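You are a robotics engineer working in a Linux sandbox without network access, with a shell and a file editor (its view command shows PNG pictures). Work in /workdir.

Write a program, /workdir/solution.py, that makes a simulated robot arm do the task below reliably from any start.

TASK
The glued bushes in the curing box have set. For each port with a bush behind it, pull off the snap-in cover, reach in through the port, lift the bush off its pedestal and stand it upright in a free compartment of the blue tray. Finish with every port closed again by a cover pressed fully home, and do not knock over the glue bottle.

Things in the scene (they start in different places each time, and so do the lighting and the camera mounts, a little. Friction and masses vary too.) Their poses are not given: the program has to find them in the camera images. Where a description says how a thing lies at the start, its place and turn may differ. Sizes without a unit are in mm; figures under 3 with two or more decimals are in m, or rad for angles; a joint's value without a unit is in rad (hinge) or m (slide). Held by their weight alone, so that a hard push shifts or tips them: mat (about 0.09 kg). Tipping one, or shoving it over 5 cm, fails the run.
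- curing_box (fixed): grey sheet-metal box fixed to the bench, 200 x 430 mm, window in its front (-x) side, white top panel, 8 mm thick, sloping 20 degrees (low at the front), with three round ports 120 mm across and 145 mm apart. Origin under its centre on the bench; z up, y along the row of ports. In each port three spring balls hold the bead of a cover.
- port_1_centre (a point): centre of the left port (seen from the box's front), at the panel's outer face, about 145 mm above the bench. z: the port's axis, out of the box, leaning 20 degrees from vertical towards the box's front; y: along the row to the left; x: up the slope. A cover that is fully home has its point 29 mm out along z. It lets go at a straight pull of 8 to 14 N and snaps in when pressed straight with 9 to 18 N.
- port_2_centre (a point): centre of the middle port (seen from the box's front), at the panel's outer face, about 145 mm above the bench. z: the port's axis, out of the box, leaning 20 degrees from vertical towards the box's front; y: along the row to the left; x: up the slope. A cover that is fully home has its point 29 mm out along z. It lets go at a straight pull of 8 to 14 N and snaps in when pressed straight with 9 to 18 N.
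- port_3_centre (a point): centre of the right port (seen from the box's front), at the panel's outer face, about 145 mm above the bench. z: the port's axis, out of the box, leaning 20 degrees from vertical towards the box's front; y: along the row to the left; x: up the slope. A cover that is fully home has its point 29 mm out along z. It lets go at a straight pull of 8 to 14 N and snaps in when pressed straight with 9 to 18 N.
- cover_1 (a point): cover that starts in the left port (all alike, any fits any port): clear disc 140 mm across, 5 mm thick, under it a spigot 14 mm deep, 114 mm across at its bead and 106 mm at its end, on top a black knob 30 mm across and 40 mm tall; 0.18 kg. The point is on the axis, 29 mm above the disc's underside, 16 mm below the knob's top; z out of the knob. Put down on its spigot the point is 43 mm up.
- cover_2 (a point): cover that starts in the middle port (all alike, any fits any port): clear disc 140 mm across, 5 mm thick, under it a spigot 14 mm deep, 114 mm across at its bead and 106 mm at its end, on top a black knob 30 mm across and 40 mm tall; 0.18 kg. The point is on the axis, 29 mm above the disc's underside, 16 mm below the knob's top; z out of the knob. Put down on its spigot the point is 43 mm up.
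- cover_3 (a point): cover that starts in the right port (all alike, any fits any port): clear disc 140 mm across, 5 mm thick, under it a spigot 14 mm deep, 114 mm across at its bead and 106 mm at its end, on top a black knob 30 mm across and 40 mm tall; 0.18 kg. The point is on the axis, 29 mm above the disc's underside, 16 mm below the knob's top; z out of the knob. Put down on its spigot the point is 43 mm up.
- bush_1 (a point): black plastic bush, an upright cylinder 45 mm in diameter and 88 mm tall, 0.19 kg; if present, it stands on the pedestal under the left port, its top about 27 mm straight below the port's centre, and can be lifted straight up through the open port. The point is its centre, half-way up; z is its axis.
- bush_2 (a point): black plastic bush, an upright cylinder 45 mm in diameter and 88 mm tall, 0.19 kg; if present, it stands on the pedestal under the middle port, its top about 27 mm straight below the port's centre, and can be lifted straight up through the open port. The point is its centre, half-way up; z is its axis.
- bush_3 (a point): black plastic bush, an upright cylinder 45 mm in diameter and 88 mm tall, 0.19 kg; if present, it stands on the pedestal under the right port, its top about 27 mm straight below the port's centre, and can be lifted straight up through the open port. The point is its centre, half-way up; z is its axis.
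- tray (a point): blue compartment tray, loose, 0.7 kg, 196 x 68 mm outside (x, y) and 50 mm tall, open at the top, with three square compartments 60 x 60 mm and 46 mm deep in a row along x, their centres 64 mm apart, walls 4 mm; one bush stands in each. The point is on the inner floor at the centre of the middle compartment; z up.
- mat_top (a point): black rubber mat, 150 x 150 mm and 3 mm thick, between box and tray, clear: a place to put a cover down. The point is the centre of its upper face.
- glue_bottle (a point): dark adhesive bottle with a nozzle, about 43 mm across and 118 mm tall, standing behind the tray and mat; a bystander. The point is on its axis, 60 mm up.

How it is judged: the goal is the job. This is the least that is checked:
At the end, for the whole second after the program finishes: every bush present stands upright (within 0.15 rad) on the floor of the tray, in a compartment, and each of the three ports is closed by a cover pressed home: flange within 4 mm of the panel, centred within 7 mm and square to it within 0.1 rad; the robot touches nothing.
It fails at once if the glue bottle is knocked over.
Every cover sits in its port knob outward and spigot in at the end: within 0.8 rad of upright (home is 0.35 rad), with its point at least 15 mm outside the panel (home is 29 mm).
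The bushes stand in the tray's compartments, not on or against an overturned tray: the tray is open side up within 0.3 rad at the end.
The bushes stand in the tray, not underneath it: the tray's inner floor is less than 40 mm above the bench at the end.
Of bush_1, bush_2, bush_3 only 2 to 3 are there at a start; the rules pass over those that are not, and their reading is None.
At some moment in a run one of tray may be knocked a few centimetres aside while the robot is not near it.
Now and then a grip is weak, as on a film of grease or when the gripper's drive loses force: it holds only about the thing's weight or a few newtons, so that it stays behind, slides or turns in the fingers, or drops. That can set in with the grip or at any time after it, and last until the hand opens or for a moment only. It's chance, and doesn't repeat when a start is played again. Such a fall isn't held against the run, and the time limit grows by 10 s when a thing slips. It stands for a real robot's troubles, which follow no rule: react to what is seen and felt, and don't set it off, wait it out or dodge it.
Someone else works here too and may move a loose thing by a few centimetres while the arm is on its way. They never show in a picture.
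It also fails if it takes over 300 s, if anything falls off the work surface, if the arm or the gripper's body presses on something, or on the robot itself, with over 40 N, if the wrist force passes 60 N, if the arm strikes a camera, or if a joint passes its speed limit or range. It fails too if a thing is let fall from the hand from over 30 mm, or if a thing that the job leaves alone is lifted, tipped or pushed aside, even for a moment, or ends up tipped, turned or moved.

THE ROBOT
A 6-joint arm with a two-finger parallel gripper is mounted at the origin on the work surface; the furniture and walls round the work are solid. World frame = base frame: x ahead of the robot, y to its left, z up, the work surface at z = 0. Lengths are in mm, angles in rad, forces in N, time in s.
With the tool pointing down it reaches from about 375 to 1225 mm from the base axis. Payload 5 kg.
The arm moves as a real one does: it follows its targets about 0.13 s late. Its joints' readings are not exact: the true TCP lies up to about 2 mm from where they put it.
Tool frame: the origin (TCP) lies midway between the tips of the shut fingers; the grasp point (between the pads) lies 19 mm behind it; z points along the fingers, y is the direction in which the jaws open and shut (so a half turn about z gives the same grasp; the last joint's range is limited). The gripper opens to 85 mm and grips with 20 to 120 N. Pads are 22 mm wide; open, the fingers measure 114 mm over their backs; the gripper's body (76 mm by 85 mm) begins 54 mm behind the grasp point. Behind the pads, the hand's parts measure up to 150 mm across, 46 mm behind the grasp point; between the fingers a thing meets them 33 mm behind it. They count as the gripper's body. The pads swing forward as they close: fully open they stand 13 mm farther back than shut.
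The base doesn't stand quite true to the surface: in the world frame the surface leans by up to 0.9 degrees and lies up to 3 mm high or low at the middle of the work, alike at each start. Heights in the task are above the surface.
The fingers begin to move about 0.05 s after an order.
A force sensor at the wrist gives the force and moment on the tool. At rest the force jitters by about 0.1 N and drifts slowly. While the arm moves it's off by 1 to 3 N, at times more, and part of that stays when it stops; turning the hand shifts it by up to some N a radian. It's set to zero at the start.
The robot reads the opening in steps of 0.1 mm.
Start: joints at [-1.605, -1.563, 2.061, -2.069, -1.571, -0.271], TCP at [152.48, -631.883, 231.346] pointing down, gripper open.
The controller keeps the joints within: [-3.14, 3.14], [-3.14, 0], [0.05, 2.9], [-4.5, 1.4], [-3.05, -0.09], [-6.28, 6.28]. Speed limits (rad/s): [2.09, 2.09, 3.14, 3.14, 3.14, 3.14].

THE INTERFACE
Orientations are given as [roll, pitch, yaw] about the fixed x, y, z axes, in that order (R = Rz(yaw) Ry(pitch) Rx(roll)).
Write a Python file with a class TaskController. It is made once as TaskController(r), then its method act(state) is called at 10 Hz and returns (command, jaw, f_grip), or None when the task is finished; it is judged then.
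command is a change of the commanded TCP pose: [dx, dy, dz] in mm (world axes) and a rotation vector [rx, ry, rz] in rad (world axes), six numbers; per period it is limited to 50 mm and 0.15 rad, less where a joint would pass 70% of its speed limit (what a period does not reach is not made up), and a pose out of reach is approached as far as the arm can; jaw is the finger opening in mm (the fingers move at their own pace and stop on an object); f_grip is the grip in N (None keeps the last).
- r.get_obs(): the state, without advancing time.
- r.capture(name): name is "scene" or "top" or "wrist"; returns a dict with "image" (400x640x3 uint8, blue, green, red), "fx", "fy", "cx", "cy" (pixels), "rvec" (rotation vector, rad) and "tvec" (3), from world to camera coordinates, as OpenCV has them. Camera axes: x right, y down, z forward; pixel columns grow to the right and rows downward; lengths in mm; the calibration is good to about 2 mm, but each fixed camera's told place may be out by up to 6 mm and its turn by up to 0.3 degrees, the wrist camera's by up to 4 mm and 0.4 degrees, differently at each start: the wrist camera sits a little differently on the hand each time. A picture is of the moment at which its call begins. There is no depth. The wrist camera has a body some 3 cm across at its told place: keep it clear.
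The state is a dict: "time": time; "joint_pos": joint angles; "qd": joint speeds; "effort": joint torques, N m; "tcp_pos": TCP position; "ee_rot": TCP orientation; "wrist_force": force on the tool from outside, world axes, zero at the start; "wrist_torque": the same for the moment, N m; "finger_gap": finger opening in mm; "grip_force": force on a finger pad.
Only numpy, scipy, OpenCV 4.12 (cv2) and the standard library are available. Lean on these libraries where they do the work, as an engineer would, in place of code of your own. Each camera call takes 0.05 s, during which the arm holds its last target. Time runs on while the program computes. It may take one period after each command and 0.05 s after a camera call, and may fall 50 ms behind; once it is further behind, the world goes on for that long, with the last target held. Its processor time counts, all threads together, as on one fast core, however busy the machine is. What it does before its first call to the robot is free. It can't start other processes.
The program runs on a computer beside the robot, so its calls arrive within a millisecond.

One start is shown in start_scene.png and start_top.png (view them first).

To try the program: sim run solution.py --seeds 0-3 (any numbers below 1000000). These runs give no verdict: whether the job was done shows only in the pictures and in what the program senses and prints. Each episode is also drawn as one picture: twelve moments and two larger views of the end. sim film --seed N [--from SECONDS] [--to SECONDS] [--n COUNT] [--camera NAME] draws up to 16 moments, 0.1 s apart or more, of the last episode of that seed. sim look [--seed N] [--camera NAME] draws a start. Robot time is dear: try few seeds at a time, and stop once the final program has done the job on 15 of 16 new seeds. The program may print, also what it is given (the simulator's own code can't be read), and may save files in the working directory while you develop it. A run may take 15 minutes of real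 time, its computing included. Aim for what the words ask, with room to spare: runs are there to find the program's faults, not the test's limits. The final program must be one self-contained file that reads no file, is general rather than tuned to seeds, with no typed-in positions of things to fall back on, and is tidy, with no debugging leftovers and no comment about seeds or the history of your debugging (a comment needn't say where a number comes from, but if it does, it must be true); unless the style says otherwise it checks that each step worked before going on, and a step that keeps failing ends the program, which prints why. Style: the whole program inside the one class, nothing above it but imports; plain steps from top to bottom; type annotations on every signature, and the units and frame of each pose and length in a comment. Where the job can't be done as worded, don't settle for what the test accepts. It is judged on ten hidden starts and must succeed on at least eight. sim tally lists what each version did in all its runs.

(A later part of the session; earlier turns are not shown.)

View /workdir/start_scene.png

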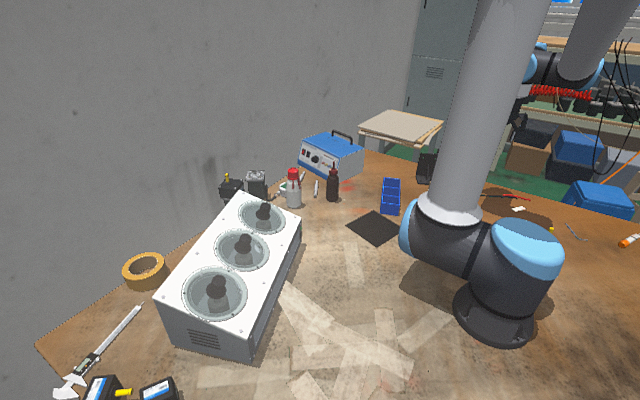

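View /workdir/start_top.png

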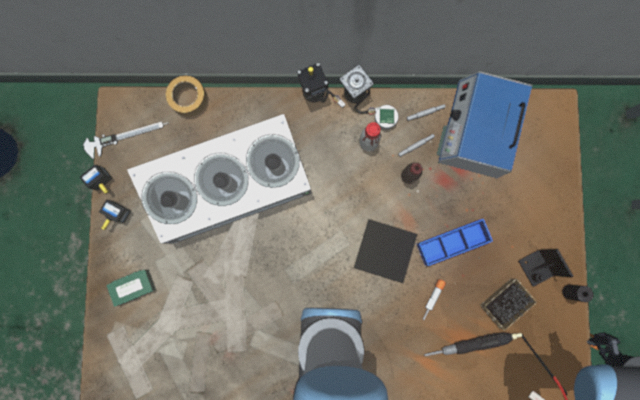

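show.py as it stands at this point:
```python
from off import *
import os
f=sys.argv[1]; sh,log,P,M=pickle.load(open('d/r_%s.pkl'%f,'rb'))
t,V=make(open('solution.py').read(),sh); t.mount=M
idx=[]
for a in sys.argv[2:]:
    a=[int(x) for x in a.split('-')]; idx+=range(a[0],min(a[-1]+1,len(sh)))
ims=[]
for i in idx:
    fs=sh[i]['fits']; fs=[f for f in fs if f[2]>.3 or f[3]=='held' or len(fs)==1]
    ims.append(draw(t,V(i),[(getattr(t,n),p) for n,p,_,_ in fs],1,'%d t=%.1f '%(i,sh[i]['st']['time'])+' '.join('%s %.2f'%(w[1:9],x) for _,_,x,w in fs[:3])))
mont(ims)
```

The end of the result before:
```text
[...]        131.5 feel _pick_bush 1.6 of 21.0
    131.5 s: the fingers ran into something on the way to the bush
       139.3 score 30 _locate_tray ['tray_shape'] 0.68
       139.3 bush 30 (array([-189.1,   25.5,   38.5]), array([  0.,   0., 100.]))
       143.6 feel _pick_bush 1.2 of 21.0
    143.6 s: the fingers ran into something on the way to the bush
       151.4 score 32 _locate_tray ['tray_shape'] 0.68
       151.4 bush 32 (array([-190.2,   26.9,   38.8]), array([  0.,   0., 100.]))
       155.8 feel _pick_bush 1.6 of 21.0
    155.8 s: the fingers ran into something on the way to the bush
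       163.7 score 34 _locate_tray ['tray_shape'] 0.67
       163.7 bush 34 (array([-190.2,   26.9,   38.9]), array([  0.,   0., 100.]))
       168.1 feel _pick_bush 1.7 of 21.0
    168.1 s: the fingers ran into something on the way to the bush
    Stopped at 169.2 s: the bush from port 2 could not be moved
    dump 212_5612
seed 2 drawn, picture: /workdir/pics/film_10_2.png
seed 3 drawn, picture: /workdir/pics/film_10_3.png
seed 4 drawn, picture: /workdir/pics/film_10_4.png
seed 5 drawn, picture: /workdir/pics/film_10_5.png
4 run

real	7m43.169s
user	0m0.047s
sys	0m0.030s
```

```bash
cd /workdir; sim film --seed 2 --from 35 --to 43.7 --n 12; sim film --seed 4 --from 66 --to 80.3 --n 12;  python3 show.py 212_5612 8 13 16-24 25 26
```

View /workdir/pics/film_10_2.png

View /workdir/pics/film_10_4.png

View /workdir/pics/a.png

```text
picture: /workdir/pics/part_0_2.png
picture: /workdir/pics/part_1_4.png
```

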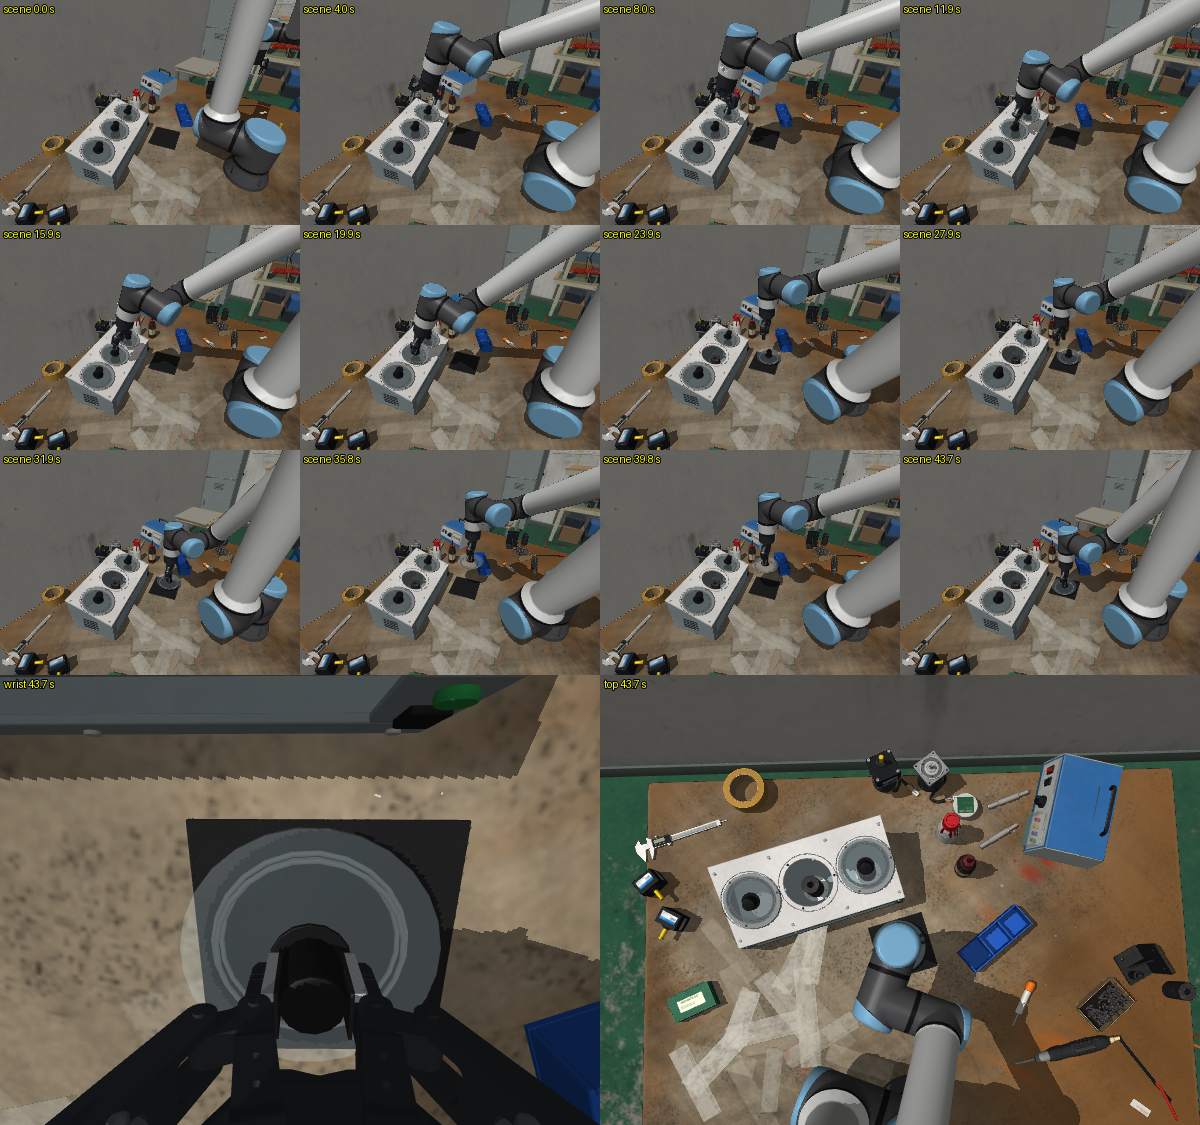

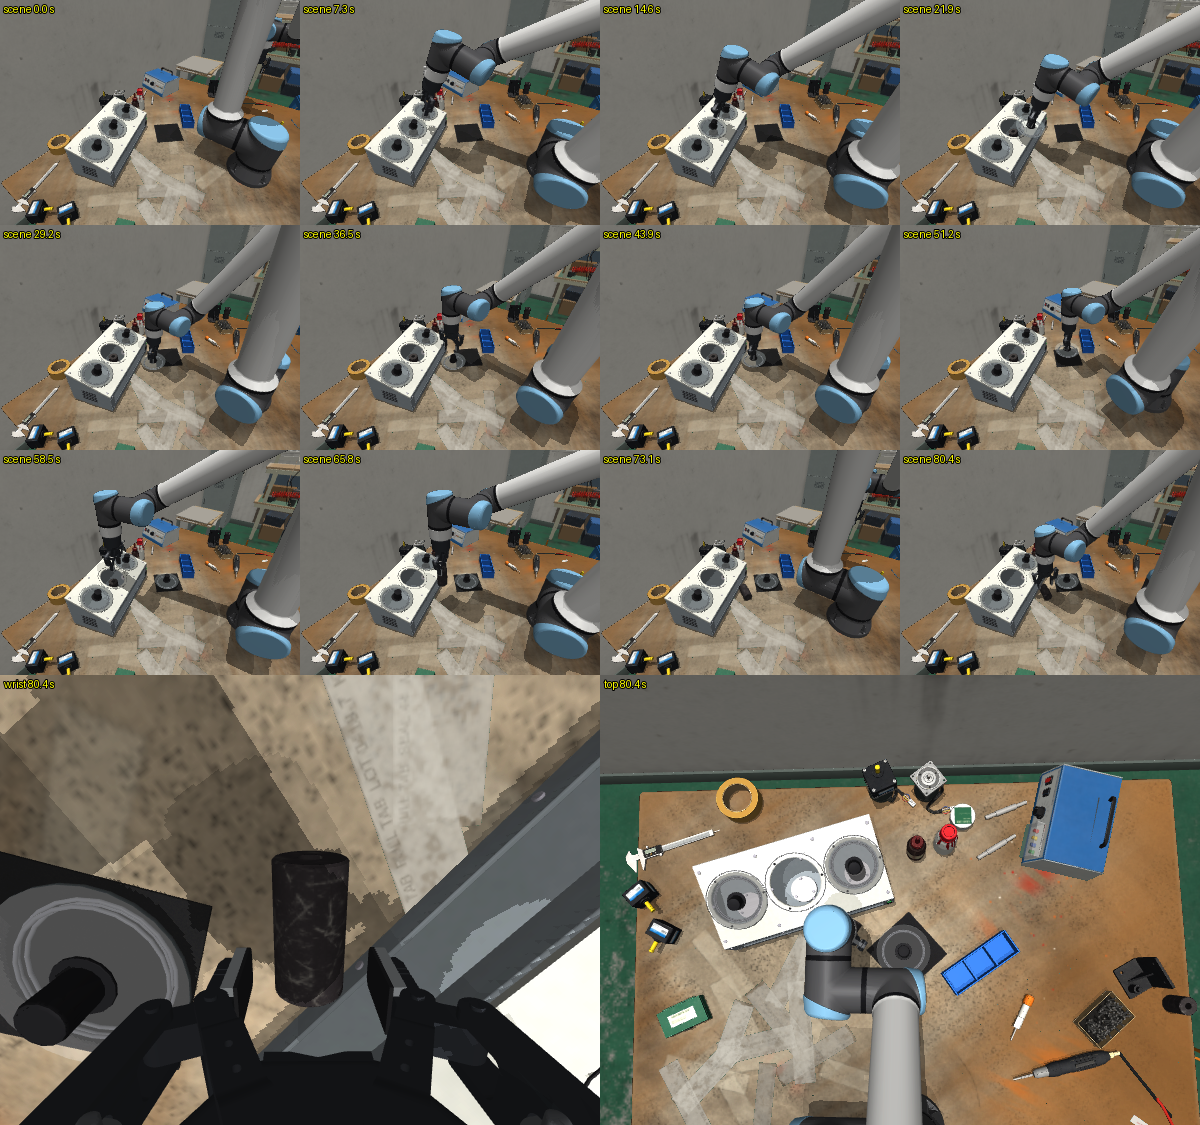

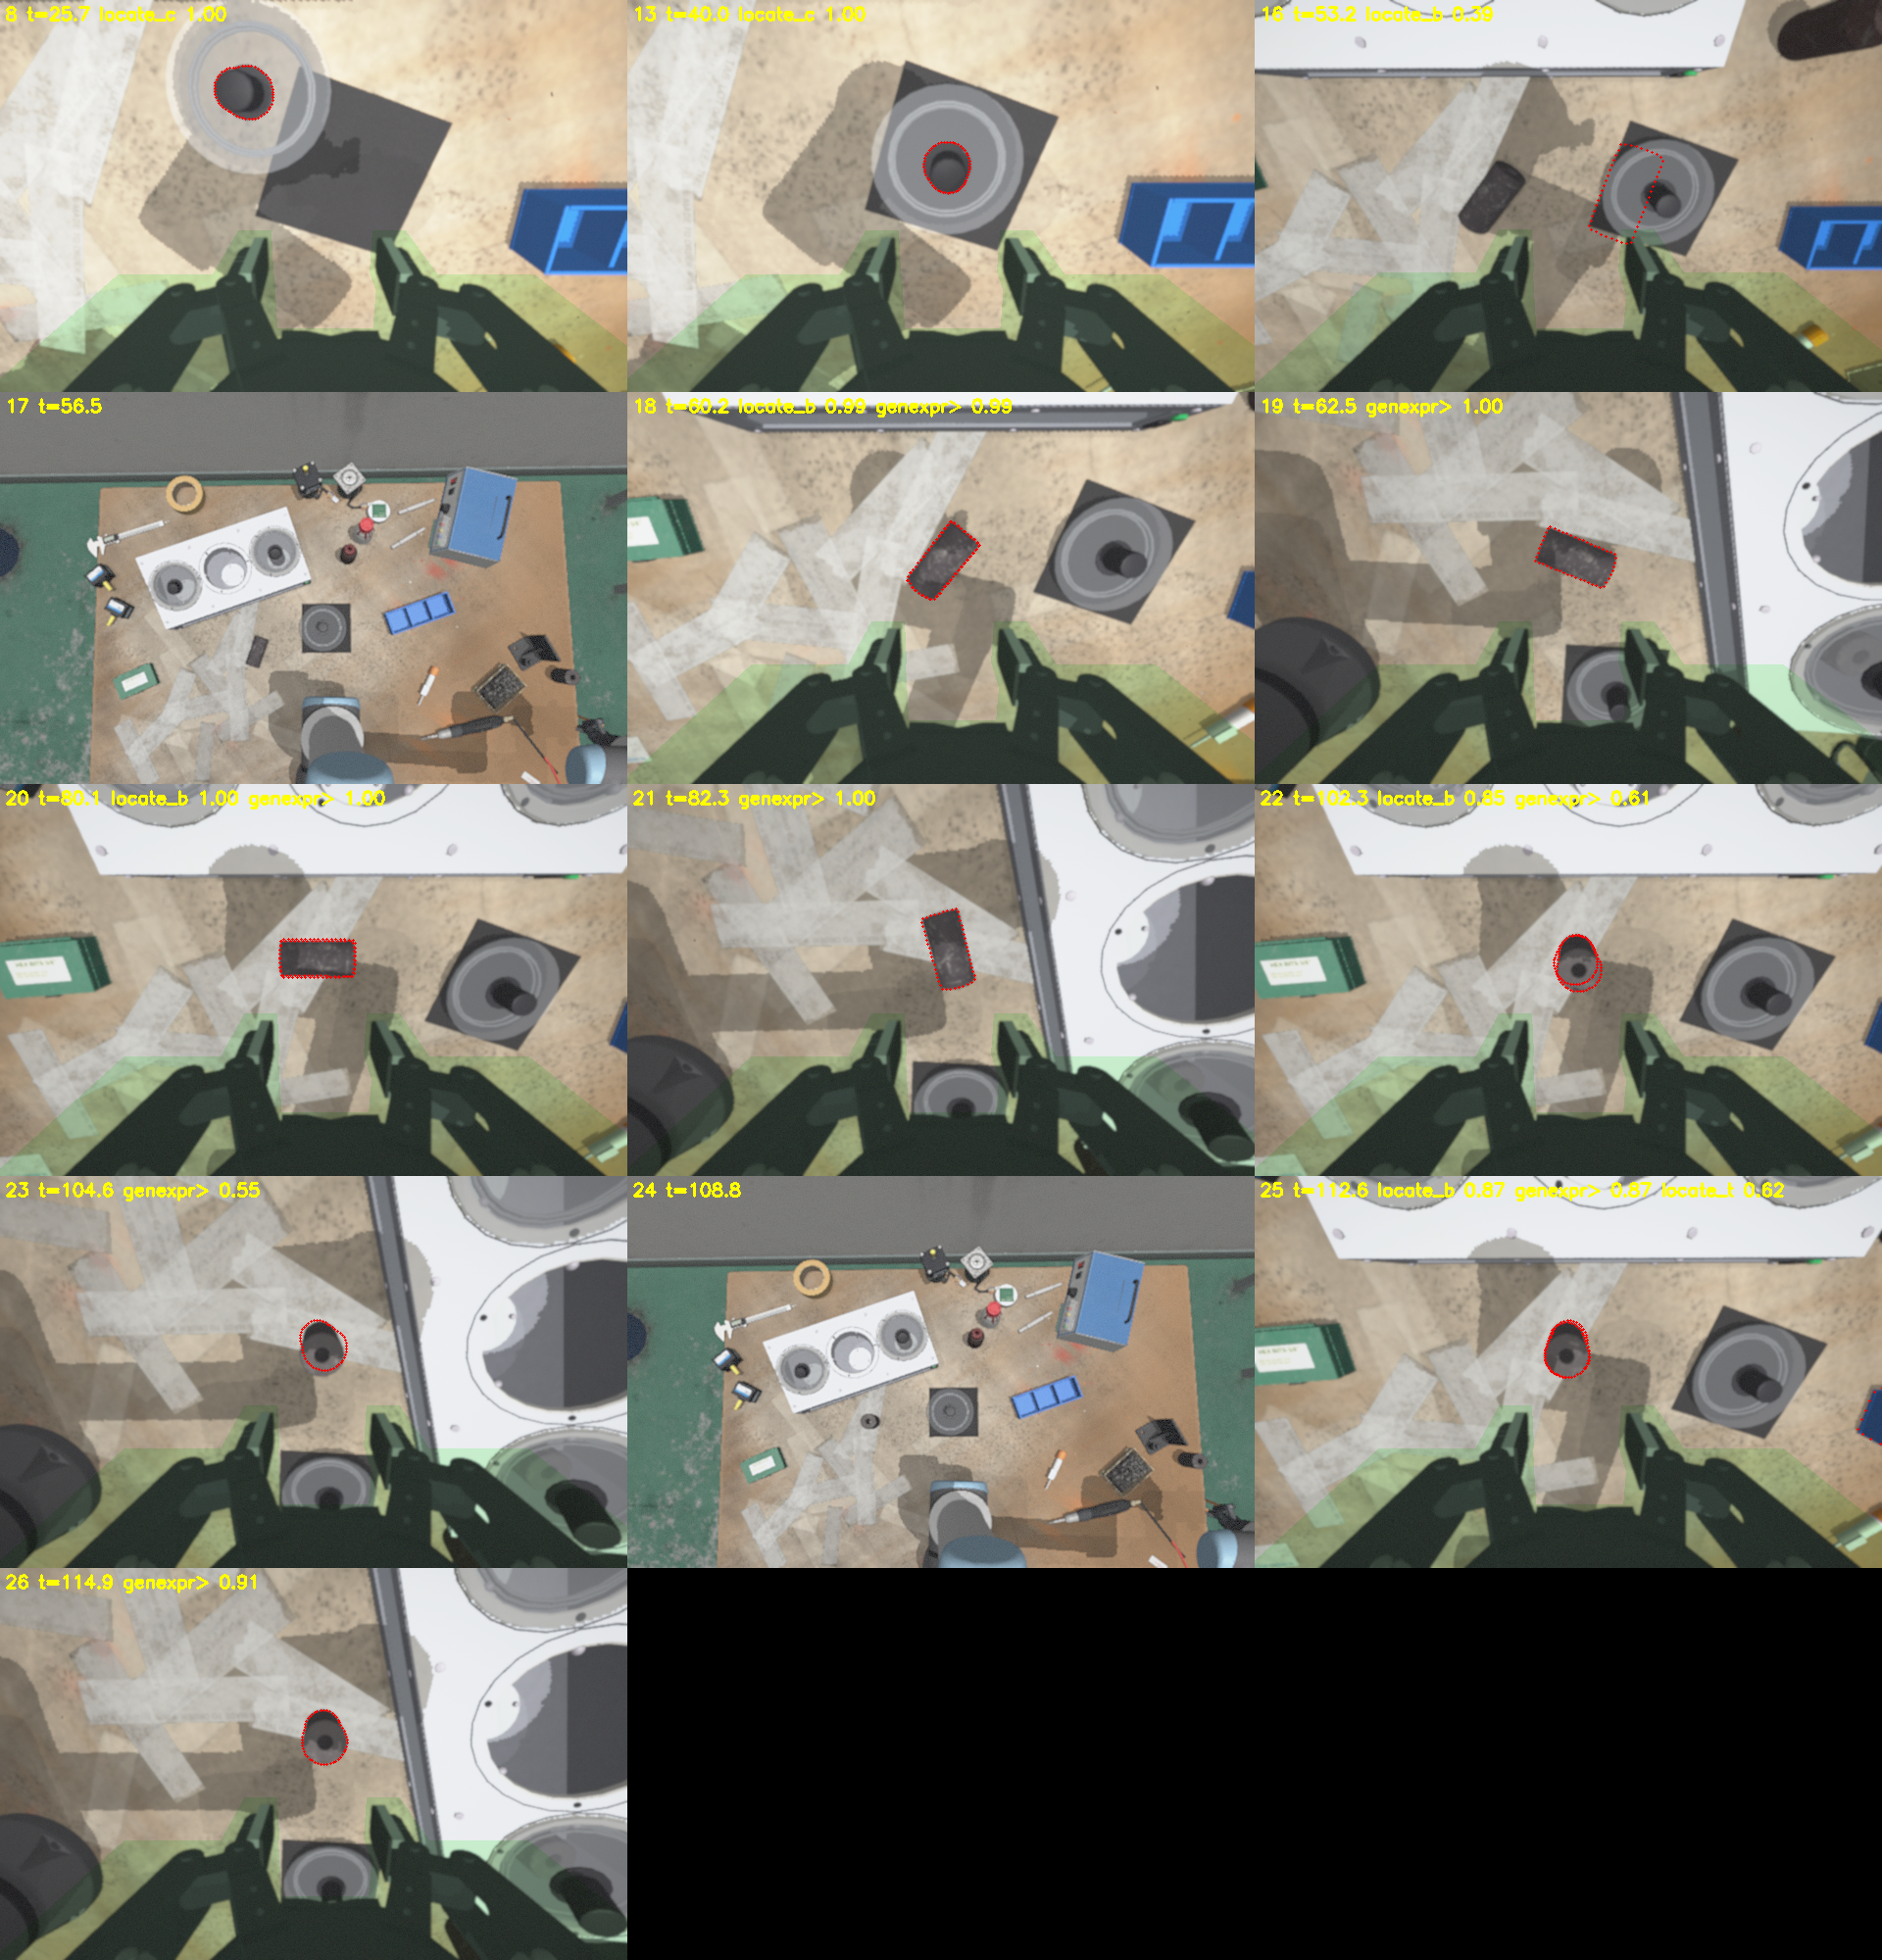

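```bash
cd /workdir; cat > trk.py <<'E'
import pickle,sys,numpy as np
np.set_printoptions(precision=1,suppress=True,linewidth=200)
sh,log,P,M=pickle.load(open('d/r_%s.pkl'%sys.argv[1],'rb'))
last=None
for i in range(4,len(log)):
    if all(np.allclose(log[i][1],log[i-k][1]) for k in (1,2,3)):
        e=log[i][0]['tcp_pos']-log[i][1][:3,3]
        if last is None or np.linalg.norm(e-last)>.5: print(round(log[i][0]['time'],1),e,log[i][0]['joint_pos']); last=e
for i,(st,T) in enumerate(log):
    if np.linalg.norm(st['wrist_force'])>14 and np.linalg.norm(log[i-1][0]['wrist_force'])<=14:
        print()
        for st,T in log[i-2:i+4]: print('%.1f'%st['time'],T[:3,3],st['tcp_pos']-T[:3,3],st['wrist_force'])
E
python3 trk.py 212_5612 | head -90
```

```text
4.2 [-0.  -0.1 -0. ] [ 0.1 -1.8  2.3 -2.4 -1.5  1.1]
29.6 [ 0.4 -0.1  0.3] [-0.1 -1.5  2.5 -2.5 -1.6 -0.5]
31.2 [-0.1  0.  -0.1] [-0.1 -1.6  2.5 -2.5 -1.6 -0.5]
46.6 [0.4 0.1 0.4] [ 0.2 -1.4  2.1 -2.3 -1.6 -0.2]
48.9 [-0.1 -0.  -0.2] [ 0.2 -1.5  2.  -2.1 -1.6 -0.2]
60.1 [-2.7 -7.4  0.2] [ 0.1 -2.   2.4 -2.  -1.6 -0.2]
69.0 [-2.2 -7.3  0.5] [ 0.1 -1.6  2.6 -2.6 -1.6 -2.7]
74.9 [-2.8 -7.3  0.1] [ 0.2 -1.5  2.5 -2.6 -1.6 -1.7]
112.5 [ -4.5 -12.3   0.3] [ 0.1 -1.9  2.3 -2.1 -1.6 -0.2]

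13.8 [597.6 270.2 183.4] [-0.3 -0.1  0.8] [-1.3 -1.8  2.1]
13.9 [597.6 270.2 183.3] [ 0.  -0.   0.6] [-8.4 -3.4 10.1]
14.0 [597.6 270.2 183.4] [0.2 0.  0.4] [-9.9 -3.9 11.7]
14.1 [597.5 270.2 183.6] [0.2 0.  0.3] [-8.8 -3.4 10.2]
14.2 [597.5 270.1 183.7] [0.2 0.  0.2] [-6.6 -2.8  8. ]
14.3 [595.8 269.7 188.6] [ 1.5  0.4 -4.1] [-0.2 -1.  -1.1]

29.4 [487.9 102.4  25.9] [-0. -0.  0.] [-0.2 -0.6 -0. ]
29.5 [487.9 102.4  25.9] [-0.  0.  0.] [-0.1 -0.7 -0.1]
29.6 [487.9 102.4  25.9] [ 0.4 -0.1  0.3] [-7.8  1.  17.2]
29.7 [487.9 102.4  25.9] [ 0.3 -0.1  0.4] [-6.3  0.1 14.7]
29.8 [487.9 102.4  25.9] [ 0.3 -0.1  0.4] [-6.  -0.1 14.6]
29.9 [487.9 102.4  26.3] [ 0.3 -0.1 -0. ] [-5.4 -0.7 12.9]

37.7 [447.6   7.1  28.7] [-0.1  0.1  1.4] [-0.6 -0.9 -1.6]
37.8 [447.5   7.1  27.5] [-0.  -0.   1.5] [-5.2 -3.9 10.7]
37.9 [447.6   7.1  29.3] [ 0.4 -0.3 -0.7] [-9.3 -2.5 22.8]
38.0 [447.6   7.1  29.3] [ 0.2 -0.  -0.2] [-1.3  0.6  3.8]
38.1 [447.6   7.1  29.3] [ 0.  0. -0.] [-0.2 -0.5 -0. ]
38.2 [447.6   7.1  29.3] [ 0.  0. -0.] [-0.1 -0.7  0.2]

76.2 [422.5 252.3   6.8] [-2.8 -7.3  1.6] [ 0.2 -1.7 -2. ]
76.3 [422.5 252.3   5.6] [-2.8 -7.3  1.6] [ 0.6 -2.  -0.9]
76.4 [422.5 252.3   4.4] [-2.3 -7.3  1.9] [-8.  -3.4 30.7]
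76.5 [422.5 252.3   6.5] [-1.5 -7.1 -0.2] [-9.1 -2.3 36.1]
76.6 [422.5 252.3   6.5] [-2.  -7.1  0.2] [ 1.6 -0.3  3.4]
76.7 [422.5 252.3   6.5] [-2.5 -7.3  0.2] [ 0.3 -1.3  0. ]

98.2 [420.2 260.9  40.8] [-2.8 -7.3  1.6] [ 0.5 -0.8 -2.2]
98.3 [420.2 260.8  39.6] [-2.8 -7.3  1.6] [ 0.5 -1.1 -2. ]
98.4 [420.2 260.8  39.2] [-2.7 -7.2  1. ] [-4.1  0.7 16.7]
98.5 [420.2 260.9  40.4] [-2.5 -7.1 -0.3] [-5.3 -0.5 21.5]
98.6 [420.2 260.9  40.4] [-2.5 -7.3  0. ] [ 0.2 -0.7  2.7]
98.7 [420.2 260.9  40.4] [-2.6 -7.3  0.1] [ 0.1 -0.8  0.1]

119.0 [423.7 238.4  80.8] [ -4.5 -12.2   1.7] [ 0.4  0.1 -0.2]
119.1 [423.7 238.3  79.6] [ -4.4 -12.2   1.8] [-1.1  0.7  7.4]
119.2 [423.7 238.4  81.4] [ -3.8 -12.   -0.3] [-3.3  2.6 15.8]
119.3 [423.7 238.4  81.4] [ -4.2 -12.1   0.1] [-0.4 -0.1  1.5]
119.4 [423.7 238.4  81.4] [ -4.4 -12.2   0.2] [ 0.5 -0.2 -0.1]
119.5 [423.7 238.4  81.4] [ -4.5 -12.2   0.3] [ 0.3 -0.5 -0.1]

131.2 [422.4 239.4  80.4] [ -4.5 -12.2   1.7] [ 0.4 -0.6  0.1]
131.3 [422.3 239.4  79.2] [ -4.3 -12.1   1.9] [-1.9  1.7 11.3]
131.4 [422.4 239.4  81.2] [ -3.7 -11.9  -0.3] [-3.9  2.8 18.7]
131.5 [422.4 239.4  81.2] [ -4.1 -12.1   0.2] [-0.8  0.8  4.2]
131.6 [422.4 239.4  81.2] [ -4.4 -12.2   0.3] [ 0.6 -0.2  0. ]
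131.7 [422.4 239.4  81.2] [ -4.5 -12.2   0.3] [ 0.8 -0.4  0. ]

143.2 [423.9 238.4  81.3] [ -4.5 -12.2   1.3] [ 0.7 -0.6  0.6]
143.3 [423.9 238.4  80.1] [ -4.5 -12.2   1.7] [ 0.8 -0.7  0.2]
143.4 [423.9 238.3  78.9] [ -4.  -12.    2.2] [-3.9  2.7 19.4]
143.5 [423.9 238.4  81.2] [ -3.3 -11.7  -0.2] [-5.2  4.1 24.8]
143.6 [423.9 238.4  81.2] [ -3.9 -12.    0.3] [-1.3  0.7  6.3]
143.7 [423.9 238.4  81.2] [ -4.3 -12.2   0.3] [ 0.6 -0.4  0.2]

155.5 [422.4 239.4  80.3] [ -4.5 -12.2   1.7] [ 0.1 -0.1 -0. ]
155.6 [422.4 239.3  79.1] [ -4.2 -12.1   2. ] [-1.9  1.8 12.7]
155.7 [422.4 239.4  81.2] [ -3.6 -11.9  -0.3] [-3.9  3.3 19.1]
155.8 [422.4 239.4  81.2] [ -4.  -12.    0.2] [-0.9  0.6  5. ]
155.9 [422.4 239.4  81.2] [ -4.4 -12.2   0.3] [ 0.8 -0.5 -0.1]
156.0 [422.4 239.4  81.2] [ -4.5 -12.2   0.3] [ 0.6 -0.3 -0.1]

167.8 [422.4 239.3  80.5] [ -4.5 -12.2   1.7] [ 0.8 -0.6  0.2]
167.9 [422.4 239.3  79.3] [ -4.3 -12.2   1.9] [-1.7  1.2 10.4]
168.0 [422.4 239.3  81.2] [ -3.7 -11.9  -0.3] [-3.5  3.2 17.4]
168.1 [422.4 239.3  81.2] [ -4.1 -12.1   0.2] [-0.6  0.4  3.9]
168.2 [422.4 239.3  81.2] [ -4.4 -12.2   0.3] [ 0.6 -0.2 -0. ]
168.3 [422.4 239.3  81.2] [ -4.5 -12.2   0.3] [ 0.6 -0.8  0.1]
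```

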